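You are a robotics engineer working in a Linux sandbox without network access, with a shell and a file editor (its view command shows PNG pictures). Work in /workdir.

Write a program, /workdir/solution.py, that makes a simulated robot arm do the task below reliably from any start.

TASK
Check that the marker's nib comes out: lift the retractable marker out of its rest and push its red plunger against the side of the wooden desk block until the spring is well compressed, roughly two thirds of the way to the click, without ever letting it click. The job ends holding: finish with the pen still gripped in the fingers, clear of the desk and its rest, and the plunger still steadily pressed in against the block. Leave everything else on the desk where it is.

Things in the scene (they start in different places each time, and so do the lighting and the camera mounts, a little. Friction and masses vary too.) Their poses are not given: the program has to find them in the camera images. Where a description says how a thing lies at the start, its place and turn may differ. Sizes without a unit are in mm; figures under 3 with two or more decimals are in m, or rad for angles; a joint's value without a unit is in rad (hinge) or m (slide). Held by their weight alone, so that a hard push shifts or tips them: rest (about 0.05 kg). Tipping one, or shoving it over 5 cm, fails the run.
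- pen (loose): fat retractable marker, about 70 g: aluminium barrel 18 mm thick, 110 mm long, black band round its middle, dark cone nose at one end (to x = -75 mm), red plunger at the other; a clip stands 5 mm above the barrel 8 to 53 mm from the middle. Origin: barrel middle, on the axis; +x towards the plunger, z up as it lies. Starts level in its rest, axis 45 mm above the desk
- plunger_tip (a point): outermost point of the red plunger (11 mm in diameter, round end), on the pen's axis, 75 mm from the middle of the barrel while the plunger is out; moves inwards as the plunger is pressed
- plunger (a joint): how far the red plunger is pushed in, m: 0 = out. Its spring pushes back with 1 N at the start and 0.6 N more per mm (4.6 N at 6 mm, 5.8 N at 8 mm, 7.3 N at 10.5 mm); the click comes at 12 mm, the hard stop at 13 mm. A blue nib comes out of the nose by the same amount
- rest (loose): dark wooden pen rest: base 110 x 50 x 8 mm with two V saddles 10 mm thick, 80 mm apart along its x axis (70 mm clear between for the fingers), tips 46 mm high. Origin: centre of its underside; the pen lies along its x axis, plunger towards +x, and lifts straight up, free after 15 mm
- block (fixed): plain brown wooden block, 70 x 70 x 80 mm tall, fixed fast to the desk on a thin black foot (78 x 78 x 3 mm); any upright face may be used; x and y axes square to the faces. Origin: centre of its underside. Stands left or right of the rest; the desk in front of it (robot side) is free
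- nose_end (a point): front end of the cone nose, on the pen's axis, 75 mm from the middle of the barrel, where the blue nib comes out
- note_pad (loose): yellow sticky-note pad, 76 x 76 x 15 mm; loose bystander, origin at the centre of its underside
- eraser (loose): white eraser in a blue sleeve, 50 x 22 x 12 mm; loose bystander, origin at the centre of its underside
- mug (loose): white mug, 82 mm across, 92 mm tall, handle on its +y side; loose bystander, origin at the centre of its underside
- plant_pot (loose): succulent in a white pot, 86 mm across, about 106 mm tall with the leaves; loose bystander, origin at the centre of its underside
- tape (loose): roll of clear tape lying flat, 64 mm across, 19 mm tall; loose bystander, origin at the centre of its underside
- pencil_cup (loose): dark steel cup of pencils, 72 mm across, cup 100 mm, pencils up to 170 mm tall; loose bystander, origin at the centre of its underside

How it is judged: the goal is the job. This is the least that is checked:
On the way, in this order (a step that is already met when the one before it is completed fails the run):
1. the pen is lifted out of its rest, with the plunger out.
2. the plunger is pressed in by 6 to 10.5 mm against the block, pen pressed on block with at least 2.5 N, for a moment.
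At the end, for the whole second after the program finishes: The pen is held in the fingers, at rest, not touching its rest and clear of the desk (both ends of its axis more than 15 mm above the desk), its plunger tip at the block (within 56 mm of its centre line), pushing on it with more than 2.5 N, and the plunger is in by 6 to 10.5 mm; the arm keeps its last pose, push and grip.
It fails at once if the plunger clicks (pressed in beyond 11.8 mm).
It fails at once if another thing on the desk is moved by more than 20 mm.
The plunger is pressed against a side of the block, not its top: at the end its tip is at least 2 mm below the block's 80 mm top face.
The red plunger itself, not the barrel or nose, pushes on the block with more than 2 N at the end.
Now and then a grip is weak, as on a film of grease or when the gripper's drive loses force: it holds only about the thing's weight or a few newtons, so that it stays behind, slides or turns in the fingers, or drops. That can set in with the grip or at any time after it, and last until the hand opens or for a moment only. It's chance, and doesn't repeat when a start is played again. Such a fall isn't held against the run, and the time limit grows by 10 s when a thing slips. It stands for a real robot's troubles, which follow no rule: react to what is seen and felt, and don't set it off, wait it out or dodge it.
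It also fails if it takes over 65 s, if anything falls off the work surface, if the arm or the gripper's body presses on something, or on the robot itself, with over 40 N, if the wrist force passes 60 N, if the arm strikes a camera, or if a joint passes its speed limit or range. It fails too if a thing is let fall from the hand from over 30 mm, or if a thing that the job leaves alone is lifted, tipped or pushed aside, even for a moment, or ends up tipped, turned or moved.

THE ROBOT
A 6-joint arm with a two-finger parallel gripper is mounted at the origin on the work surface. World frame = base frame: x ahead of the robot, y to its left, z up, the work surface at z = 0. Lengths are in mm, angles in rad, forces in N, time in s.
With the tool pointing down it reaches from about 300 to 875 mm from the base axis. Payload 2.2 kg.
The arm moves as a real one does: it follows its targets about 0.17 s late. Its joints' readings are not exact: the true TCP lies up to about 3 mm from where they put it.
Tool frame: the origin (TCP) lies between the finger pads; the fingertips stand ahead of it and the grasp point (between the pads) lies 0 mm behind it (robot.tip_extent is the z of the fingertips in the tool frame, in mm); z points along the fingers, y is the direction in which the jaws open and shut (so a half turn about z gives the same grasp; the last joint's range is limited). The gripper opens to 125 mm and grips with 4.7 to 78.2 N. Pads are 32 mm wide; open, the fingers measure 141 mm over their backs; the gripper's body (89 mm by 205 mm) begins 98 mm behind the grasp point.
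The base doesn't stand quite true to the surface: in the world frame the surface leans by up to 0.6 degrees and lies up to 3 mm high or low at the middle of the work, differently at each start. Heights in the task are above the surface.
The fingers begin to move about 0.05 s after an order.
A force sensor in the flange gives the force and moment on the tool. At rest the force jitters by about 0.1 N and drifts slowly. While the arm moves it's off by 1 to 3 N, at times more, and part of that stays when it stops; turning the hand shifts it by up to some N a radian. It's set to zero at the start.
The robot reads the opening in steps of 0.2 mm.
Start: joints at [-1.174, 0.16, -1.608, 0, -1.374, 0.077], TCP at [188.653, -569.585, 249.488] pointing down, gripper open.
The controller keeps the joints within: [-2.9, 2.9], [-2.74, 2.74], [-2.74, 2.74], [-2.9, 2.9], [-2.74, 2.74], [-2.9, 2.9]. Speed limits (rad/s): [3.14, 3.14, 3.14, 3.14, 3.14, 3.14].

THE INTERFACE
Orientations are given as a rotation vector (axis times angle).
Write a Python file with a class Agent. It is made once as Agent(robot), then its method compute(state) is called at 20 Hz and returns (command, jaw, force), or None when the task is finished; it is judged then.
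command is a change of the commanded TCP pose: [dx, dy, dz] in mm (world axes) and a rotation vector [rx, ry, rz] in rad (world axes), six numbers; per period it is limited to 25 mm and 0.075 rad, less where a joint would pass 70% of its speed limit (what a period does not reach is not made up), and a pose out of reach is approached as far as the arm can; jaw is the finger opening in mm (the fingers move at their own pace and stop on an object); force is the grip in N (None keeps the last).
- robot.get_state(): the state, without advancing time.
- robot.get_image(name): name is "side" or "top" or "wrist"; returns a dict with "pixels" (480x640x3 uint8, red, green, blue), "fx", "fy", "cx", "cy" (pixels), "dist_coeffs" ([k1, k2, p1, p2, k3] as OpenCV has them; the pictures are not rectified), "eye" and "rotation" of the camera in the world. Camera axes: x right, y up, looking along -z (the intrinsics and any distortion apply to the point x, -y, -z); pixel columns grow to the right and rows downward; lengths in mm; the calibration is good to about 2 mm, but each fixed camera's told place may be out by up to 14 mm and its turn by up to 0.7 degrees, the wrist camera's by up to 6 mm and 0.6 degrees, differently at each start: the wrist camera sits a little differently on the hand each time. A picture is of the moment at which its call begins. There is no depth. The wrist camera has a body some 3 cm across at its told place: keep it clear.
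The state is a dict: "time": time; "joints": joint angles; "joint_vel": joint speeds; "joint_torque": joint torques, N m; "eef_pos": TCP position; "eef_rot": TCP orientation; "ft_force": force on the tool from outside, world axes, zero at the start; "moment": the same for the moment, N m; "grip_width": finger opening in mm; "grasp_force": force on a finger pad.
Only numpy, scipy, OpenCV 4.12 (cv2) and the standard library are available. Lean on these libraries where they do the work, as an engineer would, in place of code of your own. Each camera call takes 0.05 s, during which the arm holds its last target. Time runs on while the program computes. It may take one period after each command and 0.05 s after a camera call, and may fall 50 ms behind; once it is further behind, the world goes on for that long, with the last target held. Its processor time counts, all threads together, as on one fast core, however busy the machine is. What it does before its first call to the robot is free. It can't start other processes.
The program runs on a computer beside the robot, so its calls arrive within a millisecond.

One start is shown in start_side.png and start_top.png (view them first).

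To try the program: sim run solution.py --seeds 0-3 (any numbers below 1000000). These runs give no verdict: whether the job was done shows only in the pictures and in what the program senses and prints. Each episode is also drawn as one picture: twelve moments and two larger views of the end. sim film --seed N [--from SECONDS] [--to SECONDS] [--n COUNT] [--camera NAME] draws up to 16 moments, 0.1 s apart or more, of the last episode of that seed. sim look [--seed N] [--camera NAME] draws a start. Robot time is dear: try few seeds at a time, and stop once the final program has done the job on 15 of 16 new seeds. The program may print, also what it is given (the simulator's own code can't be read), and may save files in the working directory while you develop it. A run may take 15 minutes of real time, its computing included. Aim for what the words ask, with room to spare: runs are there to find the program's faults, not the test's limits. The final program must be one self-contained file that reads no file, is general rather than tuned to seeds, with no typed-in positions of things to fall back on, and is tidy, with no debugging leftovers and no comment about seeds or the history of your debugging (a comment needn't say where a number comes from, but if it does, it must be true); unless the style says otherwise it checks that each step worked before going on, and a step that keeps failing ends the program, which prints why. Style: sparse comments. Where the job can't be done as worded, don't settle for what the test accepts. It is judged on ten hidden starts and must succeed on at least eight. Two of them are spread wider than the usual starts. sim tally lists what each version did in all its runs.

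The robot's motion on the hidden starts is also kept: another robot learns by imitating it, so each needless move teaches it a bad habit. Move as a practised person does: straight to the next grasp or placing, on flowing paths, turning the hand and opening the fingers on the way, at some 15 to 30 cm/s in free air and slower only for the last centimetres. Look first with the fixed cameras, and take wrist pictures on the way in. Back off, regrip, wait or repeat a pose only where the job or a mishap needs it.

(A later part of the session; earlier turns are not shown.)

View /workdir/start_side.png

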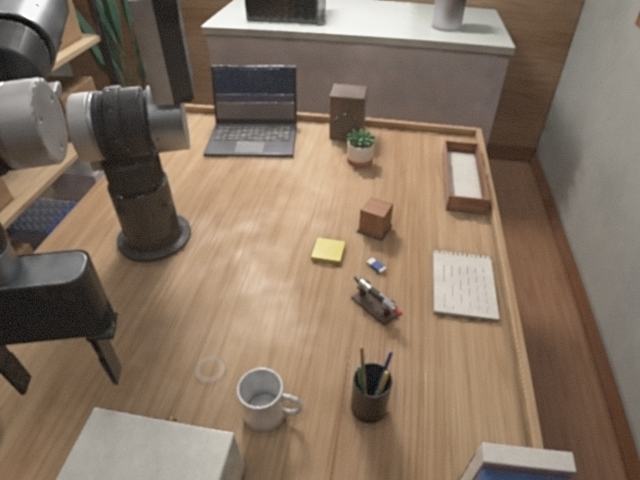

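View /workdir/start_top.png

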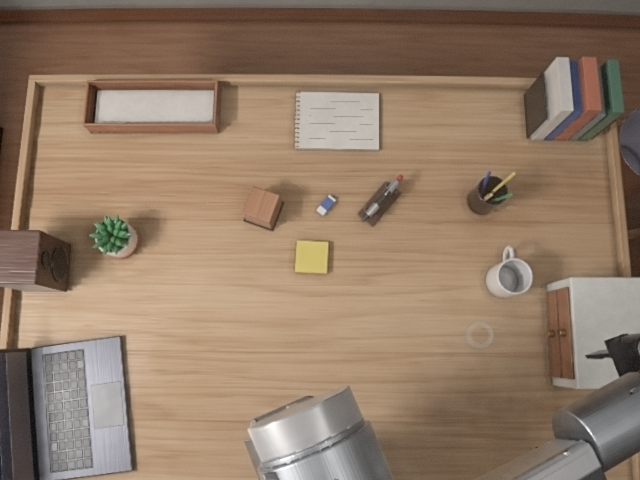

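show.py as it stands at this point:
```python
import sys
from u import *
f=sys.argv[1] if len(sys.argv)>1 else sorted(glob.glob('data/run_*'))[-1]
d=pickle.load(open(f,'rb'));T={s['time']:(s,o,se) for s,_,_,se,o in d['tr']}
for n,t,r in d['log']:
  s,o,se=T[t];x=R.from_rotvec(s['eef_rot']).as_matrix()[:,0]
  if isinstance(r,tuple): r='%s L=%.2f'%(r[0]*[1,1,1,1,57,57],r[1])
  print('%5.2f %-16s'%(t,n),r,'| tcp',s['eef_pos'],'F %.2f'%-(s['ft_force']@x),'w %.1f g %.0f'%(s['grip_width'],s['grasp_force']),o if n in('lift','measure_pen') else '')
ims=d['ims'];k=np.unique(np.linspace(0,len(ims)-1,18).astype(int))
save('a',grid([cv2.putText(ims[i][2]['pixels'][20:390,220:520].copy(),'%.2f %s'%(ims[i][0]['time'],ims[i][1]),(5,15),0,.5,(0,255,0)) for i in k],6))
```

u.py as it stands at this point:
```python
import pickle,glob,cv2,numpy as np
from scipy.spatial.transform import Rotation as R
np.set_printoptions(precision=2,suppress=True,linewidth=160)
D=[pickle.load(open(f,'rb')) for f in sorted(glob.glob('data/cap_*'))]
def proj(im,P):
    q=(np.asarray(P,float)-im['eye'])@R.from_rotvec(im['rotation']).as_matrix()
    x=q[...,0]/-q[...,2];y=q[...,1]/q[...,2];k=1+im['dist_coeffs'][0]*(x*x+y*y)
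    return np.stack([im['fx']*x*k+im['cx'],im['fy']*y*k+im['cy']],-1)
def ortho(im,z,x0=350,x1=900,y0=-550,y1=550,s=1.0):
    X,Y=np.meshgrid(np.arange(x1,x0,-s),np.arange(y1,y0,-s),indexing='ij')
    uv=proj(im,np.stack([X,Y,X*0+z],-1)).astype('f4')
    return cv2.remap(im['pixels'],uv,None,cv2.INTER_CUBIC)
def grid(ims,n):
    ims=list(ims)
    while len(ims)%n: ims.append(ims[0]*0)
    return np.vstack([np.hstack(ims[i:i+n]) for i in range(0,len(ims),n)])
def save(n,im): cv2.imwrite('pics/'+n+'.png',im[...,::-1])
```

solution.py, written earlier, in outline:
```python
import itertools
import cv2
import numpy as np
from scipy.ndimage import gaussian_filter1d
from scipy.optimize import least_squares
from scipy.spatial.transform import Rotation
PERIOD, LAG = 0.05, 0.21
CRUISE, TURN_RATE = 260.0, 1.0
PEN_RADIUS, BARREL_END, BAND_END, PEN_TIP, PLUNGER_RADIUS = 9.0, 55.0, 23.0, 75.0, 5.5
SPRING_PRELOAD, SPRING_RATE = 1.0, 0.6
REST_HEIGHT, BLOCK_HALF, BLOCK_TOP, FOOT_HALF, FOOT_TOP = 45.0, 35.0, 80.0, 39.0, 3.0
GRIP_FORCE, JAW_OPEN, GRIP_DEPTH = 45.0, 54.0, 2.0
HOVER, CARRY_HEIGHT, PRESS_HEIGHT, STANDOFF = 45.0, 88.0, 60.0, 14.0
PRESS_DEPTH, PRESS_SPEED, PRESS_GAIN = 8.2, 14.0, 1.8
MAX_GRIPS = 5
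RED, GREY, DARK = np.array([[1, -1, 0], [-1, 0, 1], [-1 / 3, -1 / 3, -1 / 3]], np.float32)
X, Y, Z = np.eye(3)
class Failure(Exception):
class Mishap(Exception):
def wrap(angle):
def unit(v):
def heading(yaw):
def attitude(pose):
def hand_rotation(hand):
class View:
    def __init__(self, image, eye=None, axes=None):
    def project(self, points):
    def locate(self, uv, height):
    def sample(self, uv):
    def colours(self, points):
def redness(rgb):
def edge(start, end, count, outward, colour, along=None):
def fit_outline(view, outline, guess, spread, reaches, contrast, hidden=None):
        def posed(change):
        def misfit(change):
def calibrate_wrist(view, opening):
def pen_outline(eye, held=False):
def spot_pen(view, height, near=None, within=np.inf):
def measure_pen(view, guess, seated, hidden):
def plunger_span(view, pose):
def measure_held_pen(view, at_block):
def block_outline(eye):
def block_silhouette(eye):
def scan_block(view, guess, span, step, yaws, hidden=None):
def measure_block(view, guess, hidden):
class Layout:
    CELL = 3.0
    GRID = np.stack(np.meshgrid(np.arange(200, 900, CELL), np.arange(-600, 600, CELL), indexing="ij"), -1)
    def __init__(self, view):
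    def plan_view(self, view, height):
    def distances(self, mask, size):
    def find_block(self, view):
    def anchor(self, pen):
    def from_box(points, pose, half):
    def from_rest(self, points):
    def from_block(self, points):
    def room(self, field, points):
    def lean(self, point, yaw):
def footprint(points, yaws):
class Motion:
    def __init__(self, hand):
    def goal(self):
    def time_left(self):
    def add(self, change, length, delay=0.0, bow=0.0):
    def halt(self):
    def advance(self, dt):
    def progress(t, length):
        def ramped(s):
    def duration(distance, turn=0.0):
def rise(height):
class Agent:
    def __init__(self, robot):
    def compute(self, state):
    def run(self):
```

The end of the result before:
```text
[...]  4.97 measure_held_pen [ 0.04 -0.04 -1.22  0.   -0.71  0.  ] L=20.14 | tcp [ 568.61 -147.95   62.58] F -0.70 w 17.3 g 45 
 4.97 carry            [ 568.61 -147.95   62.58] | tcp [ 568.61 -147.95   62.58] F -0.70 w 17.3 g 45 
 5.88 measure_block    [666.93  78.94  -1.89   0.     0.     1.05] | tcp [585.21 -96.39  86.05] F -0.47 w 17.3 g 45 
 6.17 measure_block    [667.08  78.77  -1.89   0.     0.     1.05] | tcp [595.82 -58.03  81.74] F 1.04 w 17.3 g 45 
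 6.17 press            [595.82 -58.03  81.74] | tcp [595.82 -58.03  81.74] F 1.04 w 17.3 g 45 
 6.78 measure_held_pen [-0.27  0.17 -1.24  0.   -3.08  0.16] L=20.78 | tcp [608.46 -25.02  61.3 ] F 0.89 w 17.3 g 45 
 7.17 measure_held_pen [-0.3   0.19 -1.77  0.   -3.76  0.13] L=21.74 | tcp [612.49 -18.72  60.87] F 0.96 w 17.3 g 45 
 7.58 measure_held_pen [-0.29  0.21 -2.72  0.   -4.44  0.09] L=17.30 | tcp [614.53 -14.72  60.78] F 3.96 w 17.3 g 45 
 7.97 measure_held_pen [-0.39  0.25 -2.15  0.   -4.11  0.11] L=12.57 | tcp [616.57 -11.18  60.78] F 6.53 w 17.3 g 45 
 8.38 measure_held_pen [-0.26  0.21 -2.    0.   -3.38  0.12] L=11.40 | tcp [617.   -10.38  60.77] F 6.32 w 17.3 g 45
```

```bash
cd /workdir; python3 show.py data/run_1799224679407069844.pkl | grep held; python3 -c "
from u import *
d=pickle.load(open('data/run_1799224679407069844.pkl','rb'))
ims=d['ims'];print(len(ims))
save('a',grid([cv2.putText(m[2]['pixels'][20:390,220:520].copy(),'%.2f %s'%(m[0]['time'],m[1]),(5,15),0,.5,(0,255,0)) for m in ims[2:4]+ims[7:8]+ims[10:31]],6))
for s,p,c,se,o in d['tr']:
  if 5.6<s['time']<6.6 or 8.2<s['time']<9.1 or 15<s['time']<16 or 19.3<s['time']<20.3: print('%.2f'%s['time'],p,s['eef_pos'],s['ft_force'],s['grip_width'],round(s['grasp_force'],1))
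"
```

View /workdir/pics/a.png

```text
11.51 measure_held_pen [-0.67 -0.06 -3.19  0.   -3.38  0.07] L=20.40 | tcp [527.28 313.62  61.76] F -2.75 w 17.3 g 45 
13.51 measure_held_pen [-1.54  0.74 -3.36  0.   -8.27 -0.08] L=21.67 | tcp [486.72 -71.87  86.83] F 0.39 w 17.3 g 45 
20.81 measure_held_pen None | tcp [ 413.74 -166.51   63.25] F 0.05 w 17.3 g 45 
27.01 measure_held_pen [ 9.03 -0.09  4.59  0.   -3.52 -0.04] L=21.03 | tcp [ 411.21 -168.87   62.96] F 0.57 w 17.3 g 45 
27.21 measure_held_pen None | tcp [ 411.34 -168.63   81.13] F -0.06 w 17.3 g 45 
33
5.61 pick [531.66 318.34  42.15] [ 0.82  6.37 -0.03] 54.053999999999995 0.0
5.66 pick [531.68 318.35  41.15] [0.76 6.09 0.17] 54.053999999999995 0.0
5.71 pick [531.73 318.33  40.59] [ 0.82  5.88 -0.26] 54.053999999999995 0.0
5.76 pick [531.79 318.41  40.38] [0.77 6.16 0.17] 54.053999999999995 0.0
5.81 pick [531.9  318.51  40.35] [0.72 5.86 0.33] 54.053999999999995 0.0
5.86 pick [531.98 318.52  40.33] [1.11 5.79 0.19] 47.97 0.0
5.91 pick [531.92 318.57  40.27] [0.81 6.12 0.22] 36.972 0.0
5.96 pick [531.8  318.58  40.17] [0.79 6.06 0.42] 24.101999999999997 0.0
6.01 lift [531.76 318.55  40.08] [ 1.07  5.45 -0.17] 17.316 45.0
6.06 lift [531.68 318.55  39.98] [0.79 5.89 0.32] 17.316 45.0
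6.11 lift [531.69 318.56  39.98] [0.85 6.07 1.  ] 17.316 45.0
6.16 lift [531.69 318.55  39.98] [1.14 6.07 0.68] 17.316 45.0
6.21 lift [531.68 318.57  39.98] [0.94 6.14 0.73] 17.55 18.9
6.26 lift [531.56 318.49  40.09] [ 1.51  7.17 -0.76] 17.784000000000002 4.7
6.31 lift [530.51 317.71  41.16] [ 1.3   6.19 -1.67] 17.784000000000002 3.7
6.36 lift [529.48 317.03  43.82] [ 0.87  6.54 -2.1 ] 17.784000000000002 3.6
6.41 lift [529.09 316.83  48.16] [ 0.9   6.65 -1.19] 17.784000000000002 3.6
6.46 lift [529.58 316.98  54.16] [ 0.91  5.45 -1.49] 17.55 3.0
6.51 find_again [530.77 317.56  61.42] [1.75 4.36 0.11] 8.892000000000001 0.0
6.56 find_again [531.91 318.71  68.38] [1.67 6.81 0.64] 3.042 0.0
8.21 pick [530.38 316.22  41.49] [ 1.08  6.5  -0.38] 54.053999999999995 0.0
8.26 pick [530.43 316.26  40.97] [0.92 5.96 0.08] 54.053999999999995 0.0
8.31 pick [530.55 316.34  40.8 ] [0.87 6.26 0.52] 54.053999999999995 0.0
8.36 pick [530.69 316.44  40.79] [1.18 5.73 0.29] 47.97 0.0
8.41 pick [530.77 316.5   40.8 ] [0.99 6.14 0.44] 36.972 0.0
8.46 pick [530.78 316.49  40.77] [0.88 5.95 0.5 ] 24.101999999999997 0.0
8.51 lift [530.76 316.47  40.71] [1.43 5.19 0.16] 17.316 45.0
8.56 lift [530.66 316.48  40.6 ] [0.74 5.98 0.44] 17.316 45.0
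8.61 lift [530.67 316.48  40.61] [0.99 6.17 1.  ] 17.316 45.0
8.66 lift [530.67 316.48  40.61] [0.71 6.15 0.69] 17.316 45.0
8.71 lift [530.67 316.5   40.61] [0.89 6.02 0.63] 17.55 18.9
8.76 lift [530.56 316.42  40.71] [ 2.01  6.83 -0.89] 17.784000000000002 6.9
8.81 lift [529.43 315.59  41.72] [ 1.58  6.18 -1.6 ] 17.784000000000002 6.1
8.86 lift [528.35 314.86  44.33] [ 0.77  5.31 -1.53] 17.784000000000002 6.0
8.91 lift [527.97 314.65  48.67] [-0.31  5.44 -3.25] 17.784000000000002 6.0
8.96 lift [528.51 314.93  54.68] [-0.09  6.02 -0.7 ] 17.316 5.3
9.01 find_again [530.   315.82  62.24] [ 0.79  5.7  -0.8 ] 7.9559999999999995 0.0
9.06 find_again [531.18 316.83  69.16] [ 2.72  5.93 -0.03] 2.808 0.0
15.01 put_down [ 420.43 -174.32   24.2 ] [ 0.36 -0.16 -0.48] 17.784000000000002 10.0
15.06 put_down [ 420.71 -174.4    23.68] [ 0.64  0.61 -0.6 ] 17.784000000000002 10.0
15.11 put_down [ 420.91 -174.46   23.14] [ 0.34 -0.26 -0.39] 17.784000000000002 10.0
15.16 put_down [ 420.97 -174.48   22.46] [ 0.26  0.27 -0.27] 17.784000000000002 10.0
15.21 put_down [ 420.93 -174.46   21.63] [ 0.1  -0.   -0.87] 17.784000000000002 10.0
15.26 put_down [ 420.84 -174.44   20.69] [ 0.56  0.73 -1.04] 17.784000000000002 10.0
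15.31 put_down [ 420.74 -174.41   19.67] [ 0.27  0.76 -1.15] 17.784000000000002 10.0
15.36 put_down [ 420.66 -174.39   18.64] [ 0.71  0.16 -0.66] 17.784000000000002 10.0
15.41 put_down [ 420.59 -174.37   17.61] [ 0.76  0.34 -0.5 ] 17.784000000000002 10.0
15.46 put_down [ 420.53 -174.35   16.63] [ 0.51  0.21 -0.42] 17.784000000000002 10.0
15.51 put_down [ 420.49 -174.34   15.72] [ 0.65  0.73 -0.54] 17.784000000000002 10.0
15.56 put_down [ 420.46 -174.33   14.92] [ 0.35  0.16 -0.69] 17.784000000000002 10.0
15.61 put_down [ 420.44 -174.33   14.22] [ 0.34  0.41 -0.97] 17.784000000000002 10.0
15.66 put_down [ 420.43 -174.32   13.65] [ 0.23  0.58 -0.93] 17.784000000000002 10.0
15.71 put_down [ 420.44 -174.33   13.22] [-0.17  0.53 -0.98] 17.784000000000002 10.0
15.76 put_down [ 420.46 -174.33   12.9 ] [ 0.19  0.77 -0.96] 17.784000000000002 10.0
15.81 put_down [ 420.48 -174.34   12.7 ] [ 0.39  0.85 -0.75] 17.784000000000002 10.0
15.86 put_down [ 420.5  -174.34   12.59] [-0.12  0.72 -0.77] 17.784000000000002 10.0
15.91 find_again [ 420.53 -174.35   12.54] [ 0.06  1.   -0.79] 17.784000000000002 10.0
15.96 find_again [ 420.57 -174.32   12.51] [-0.19  0.54 -0.52] 17.784000000000002 10.0
19.36 pick [ 413.33 -166.66   16.86] [ 0.74  0.67 -0.43] 54.053999999999995 0.0
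19.41 pick [ 413.58 -166.7    16.35] [0.82 0.46 0.24] 54.053999999999995 0.0
19.46 pick [ 414.   -166.79   15.78] [1.2  0.22 0.46] 54.053999999999995 0.0
19.51 pick [ 414.04 -166.82   14.97] [0.9  0.48 0.44] 54.053999999999995 0.0
19.56 pick [ 413.79 -166.72   14.05] [ 0.65  0.31 -0.03] 54.053999999999995 0.0
19.61 pick [ 413.55 -166.67   13.21] [0.24 0.43 0.31] 54.053999999999995 0.0
19.66 pick [ 413.43 -166.63   12.53] [-0.12  0.39  0.53] 54.053999999999995 0.0
19.71 pick [ 413.38 -166.61   12.02] [0.08 0.21 0.36] 54.053999999999995 0.0
19.76 pick [ 413.35 -166.61   11.67] [0.47 0.47 0.29] 54.053999999999995 0.1
19.81 pick [ 413.39 -166.63   11.65] [0.25 0.12 1.51] 54.053999999999995 0.5
19.86 pick [ 413.39 -166.62   11.63] [0.09 0.66 2.27] 54.053999999999995 0.9
19.91 pick [ 413.39 -166.63   11.62] [-0.22  0.56  3.05] 54.053999999999995 1.5
19.96 pick [ 412.42 -166.99   11.5 ] [-3.42 -1.51  5.5 ] 47.97 2.6
20.01 pick [ 411.28 -167.36   11.36] [-6.26 -3.24  8.23] 36.972 4.1
20.06 pick [ 410.77 -167.43   11.29] [-7.32 -3.04  8.88] 24.101999999999997 4.3
20.11 lift [ 410.77 -167.41   11.27] [-6.64 -3.16  8.3 ] 17.316 45.0
20.16 lift [ 410.76 -167.41   11.27] [-6.63 -2.95  8.93] 17.316 45.2
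20.21 lift [ 410.76 -167.42   11.27] [-6.54 -3.25  8.69] 17.316 45.2
20.26 lift [ 410.77 -167.41   11.27] [-6.7  -3.23  8.74] 17.316 45.2
```

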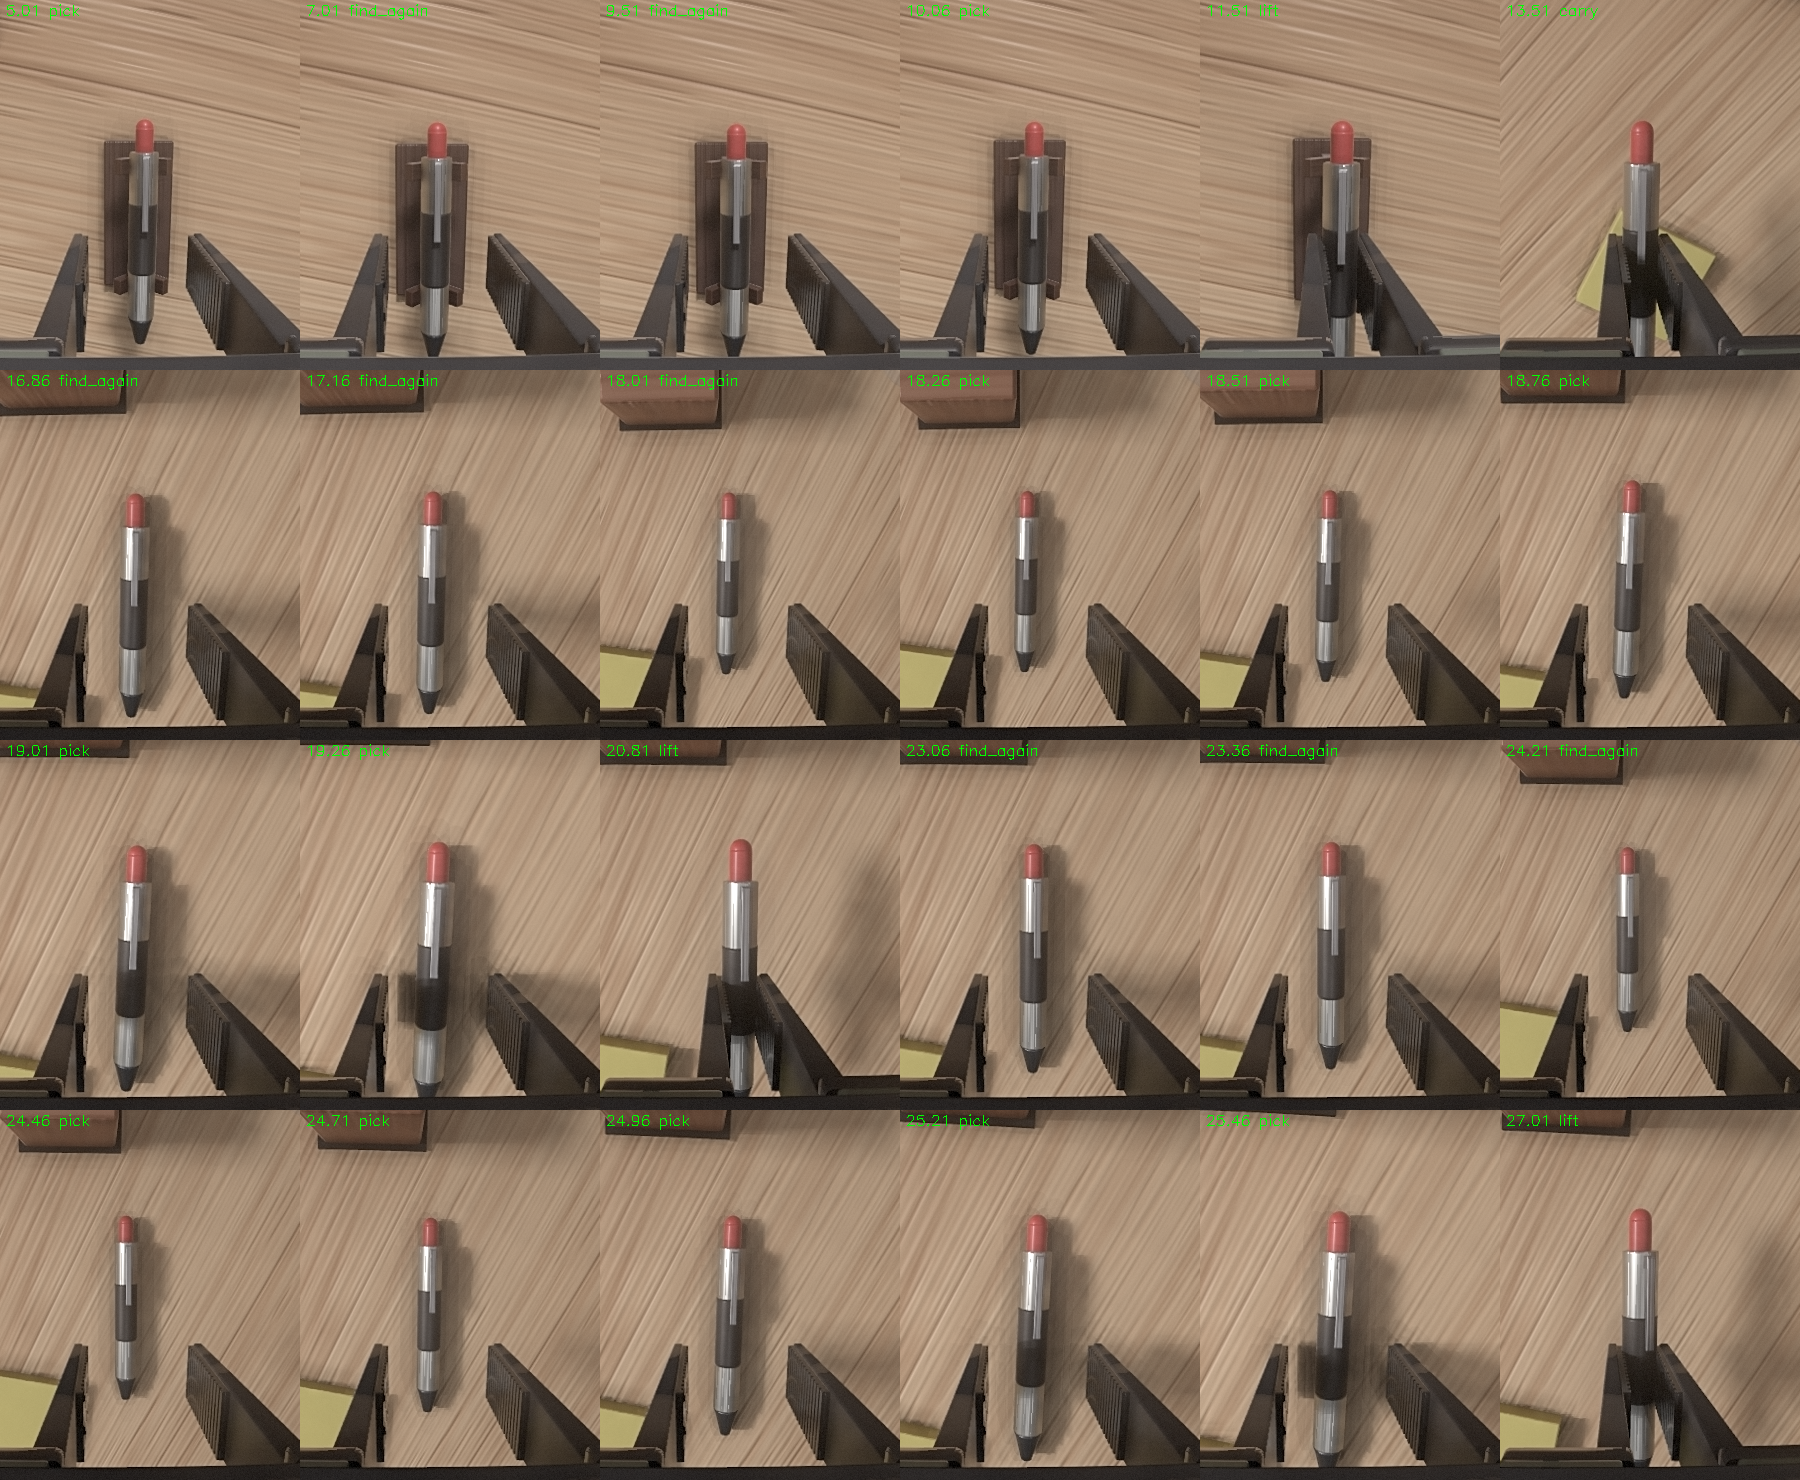

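```bash
cd /workdir; cat > t3.py <<'E'
from u import *
import solution as S
from scipy.ndimage import gaussian_filter1d as g
d=pickle.load(open('data/run_1799224679407069844.pkl','rb'))
o=[]
for st,ph,im,eye,ax in d['ims']:
  if 16<st['time']<19.3 :
    w=S.View(im,eye,ax);p=np.array([417.5,-174.3,9.6,0,0,-1.10]);T=S.attitude(p);e=(eye-p[:3])@T
    up=S.unit(e*[0,1,1]);side=np.cross(S.X,up);y=np.arange(-14,14,.05);out=[]
    for x,c in((63,S.RED),(15,S.DARK),(-15,S.DARK),(-58,S.DARK),(-62,S.DARK),(-66,S.DARK),(-70,S.DARK)):
      v=g(w.colours((x*S.X+y[:,None]*side)@T.T+p[:3])@c,8,order=1);a=y[np.where(y<-1,v,0).argmax()];b=y[np.where(y>1,v,0).argmin()];out.append(((a+b)/2,(b-a)/2))
    x=np.arange(-85,85,.05)
    v=sum(w.colours((x[:,None]*S.X+8.2*up+k*4*side)@T.T+p[:3]).mean(-1) for k in(-1,1));dd=abs(g(v,8,order=1))
    ends=[x[abs(x-c)<5][dd[abs(x-c)<5].argmax()] for c in(-55,-22,22,55)]
    c=w.colours((x[:,None]*S.X)@T.T+p[:3]);c2=w.colours((x[:,None]*S.X+5.5*up)@T.T+p[:3])
    print(round(st['eef_pos'][2]),np.array(out).T.tolist() and np.array(out)[:,0],np.array(out)[:,1],np.array(ends),np.array([x[np.where(x>70,g(c@S.RED,8,order=1),0).argmin()],x[np.where(x>45,g(c2@S.GREY,8,order=1),0).argmin()],x[np.where(x<-68,g(c@S.DARK,8,order=1),0).argmax()]]),S.redness(c).max())
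    o.append(cv2.resize(im['pixels'][125:375,320:385],None,fx=4,fy=4,interpolation=cv2.INTER_CUBIC))
save('a',np.hstack(o[1::2]))
E
python3 t3.py
```

View /workdir/pics/a.png

```text
60 [-0.75 -2.   -3.1  -0.22 -4.37 -4.57 -1.87] [ 5.15  8.8   8.7  11.73  6.53  5.58  7.18] [-54.6  -22.5   23.35  55.45] [ 75.25  55.6  -72.25] 0.22660705
62 [-0.92 -1.92 -3.02 -0.27 -4.4  -4.52 -1.72] [ 5.08  8.88  8.83 11.73  6.45  5.53  7.28] [-54.7  -22.5   23.45  55.3 ] [ 75.35  54.95 -71.15] 0.21959634
125 [-0.5  -1.57 -2.62 -3.7  -4.02 -4.22 -1.02] [5.05 8.73 8.88 7.85 6.38 5.28 7.63] [-54.15 -22.05  23.2   55.55] [ 75.15  54.95 -70.4 ] 0.20093232
126 [-0.25 -1.65 -2.52 -3.72 -3.87 -4.17 -1.25] [5.   8.8  8.78 7.68 6.63 5.48 7.65] [-54.15 -22.05  23.2   55.4 ] [ 75.35  55.2  -71.5 ] 0.2121763
108 [-0.4  -1.7  -2.6  -3.82 -4.12 -4.35 -1.4 ] [5.15 8.65 8.8  7.78 6.43 5.35 7.5 ] [-54.1  -22.1   23.5   55.25] [ 75.35  55.1  -70.15] 0.21502942
71 [-0.82 -2.02 -3.1  -4.22 -4.37 -4.42 -1.77] [5.18 8.78 8.8  7.73 6.43 5.43 7.38] [-54.45 -22.45  23.55  55.6 ] [ 75.45  54.9  -71.45] 0.22378813
39 [-1.05 -2.25 -3.2  -0.6  -1.15 -4.6  -2.2 ] [ 5.05  8.75  8.8  11.55 10.05  5.6   7.25] [-54.55 -22.55  23.6   55.5 ] [ 75.3   54.85 -71.15] 0.22192667
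19 [-1.22 -2.52 -3.2  -0.92 -4.75 -4.75 -1.6 ] [ 5.13  8.68  8.5  11.48  6.5   5.75  7.45] [-54.7  -22.55  23.6   55.55] [ 75.35  54.95 -71.35] 0.21160024
```

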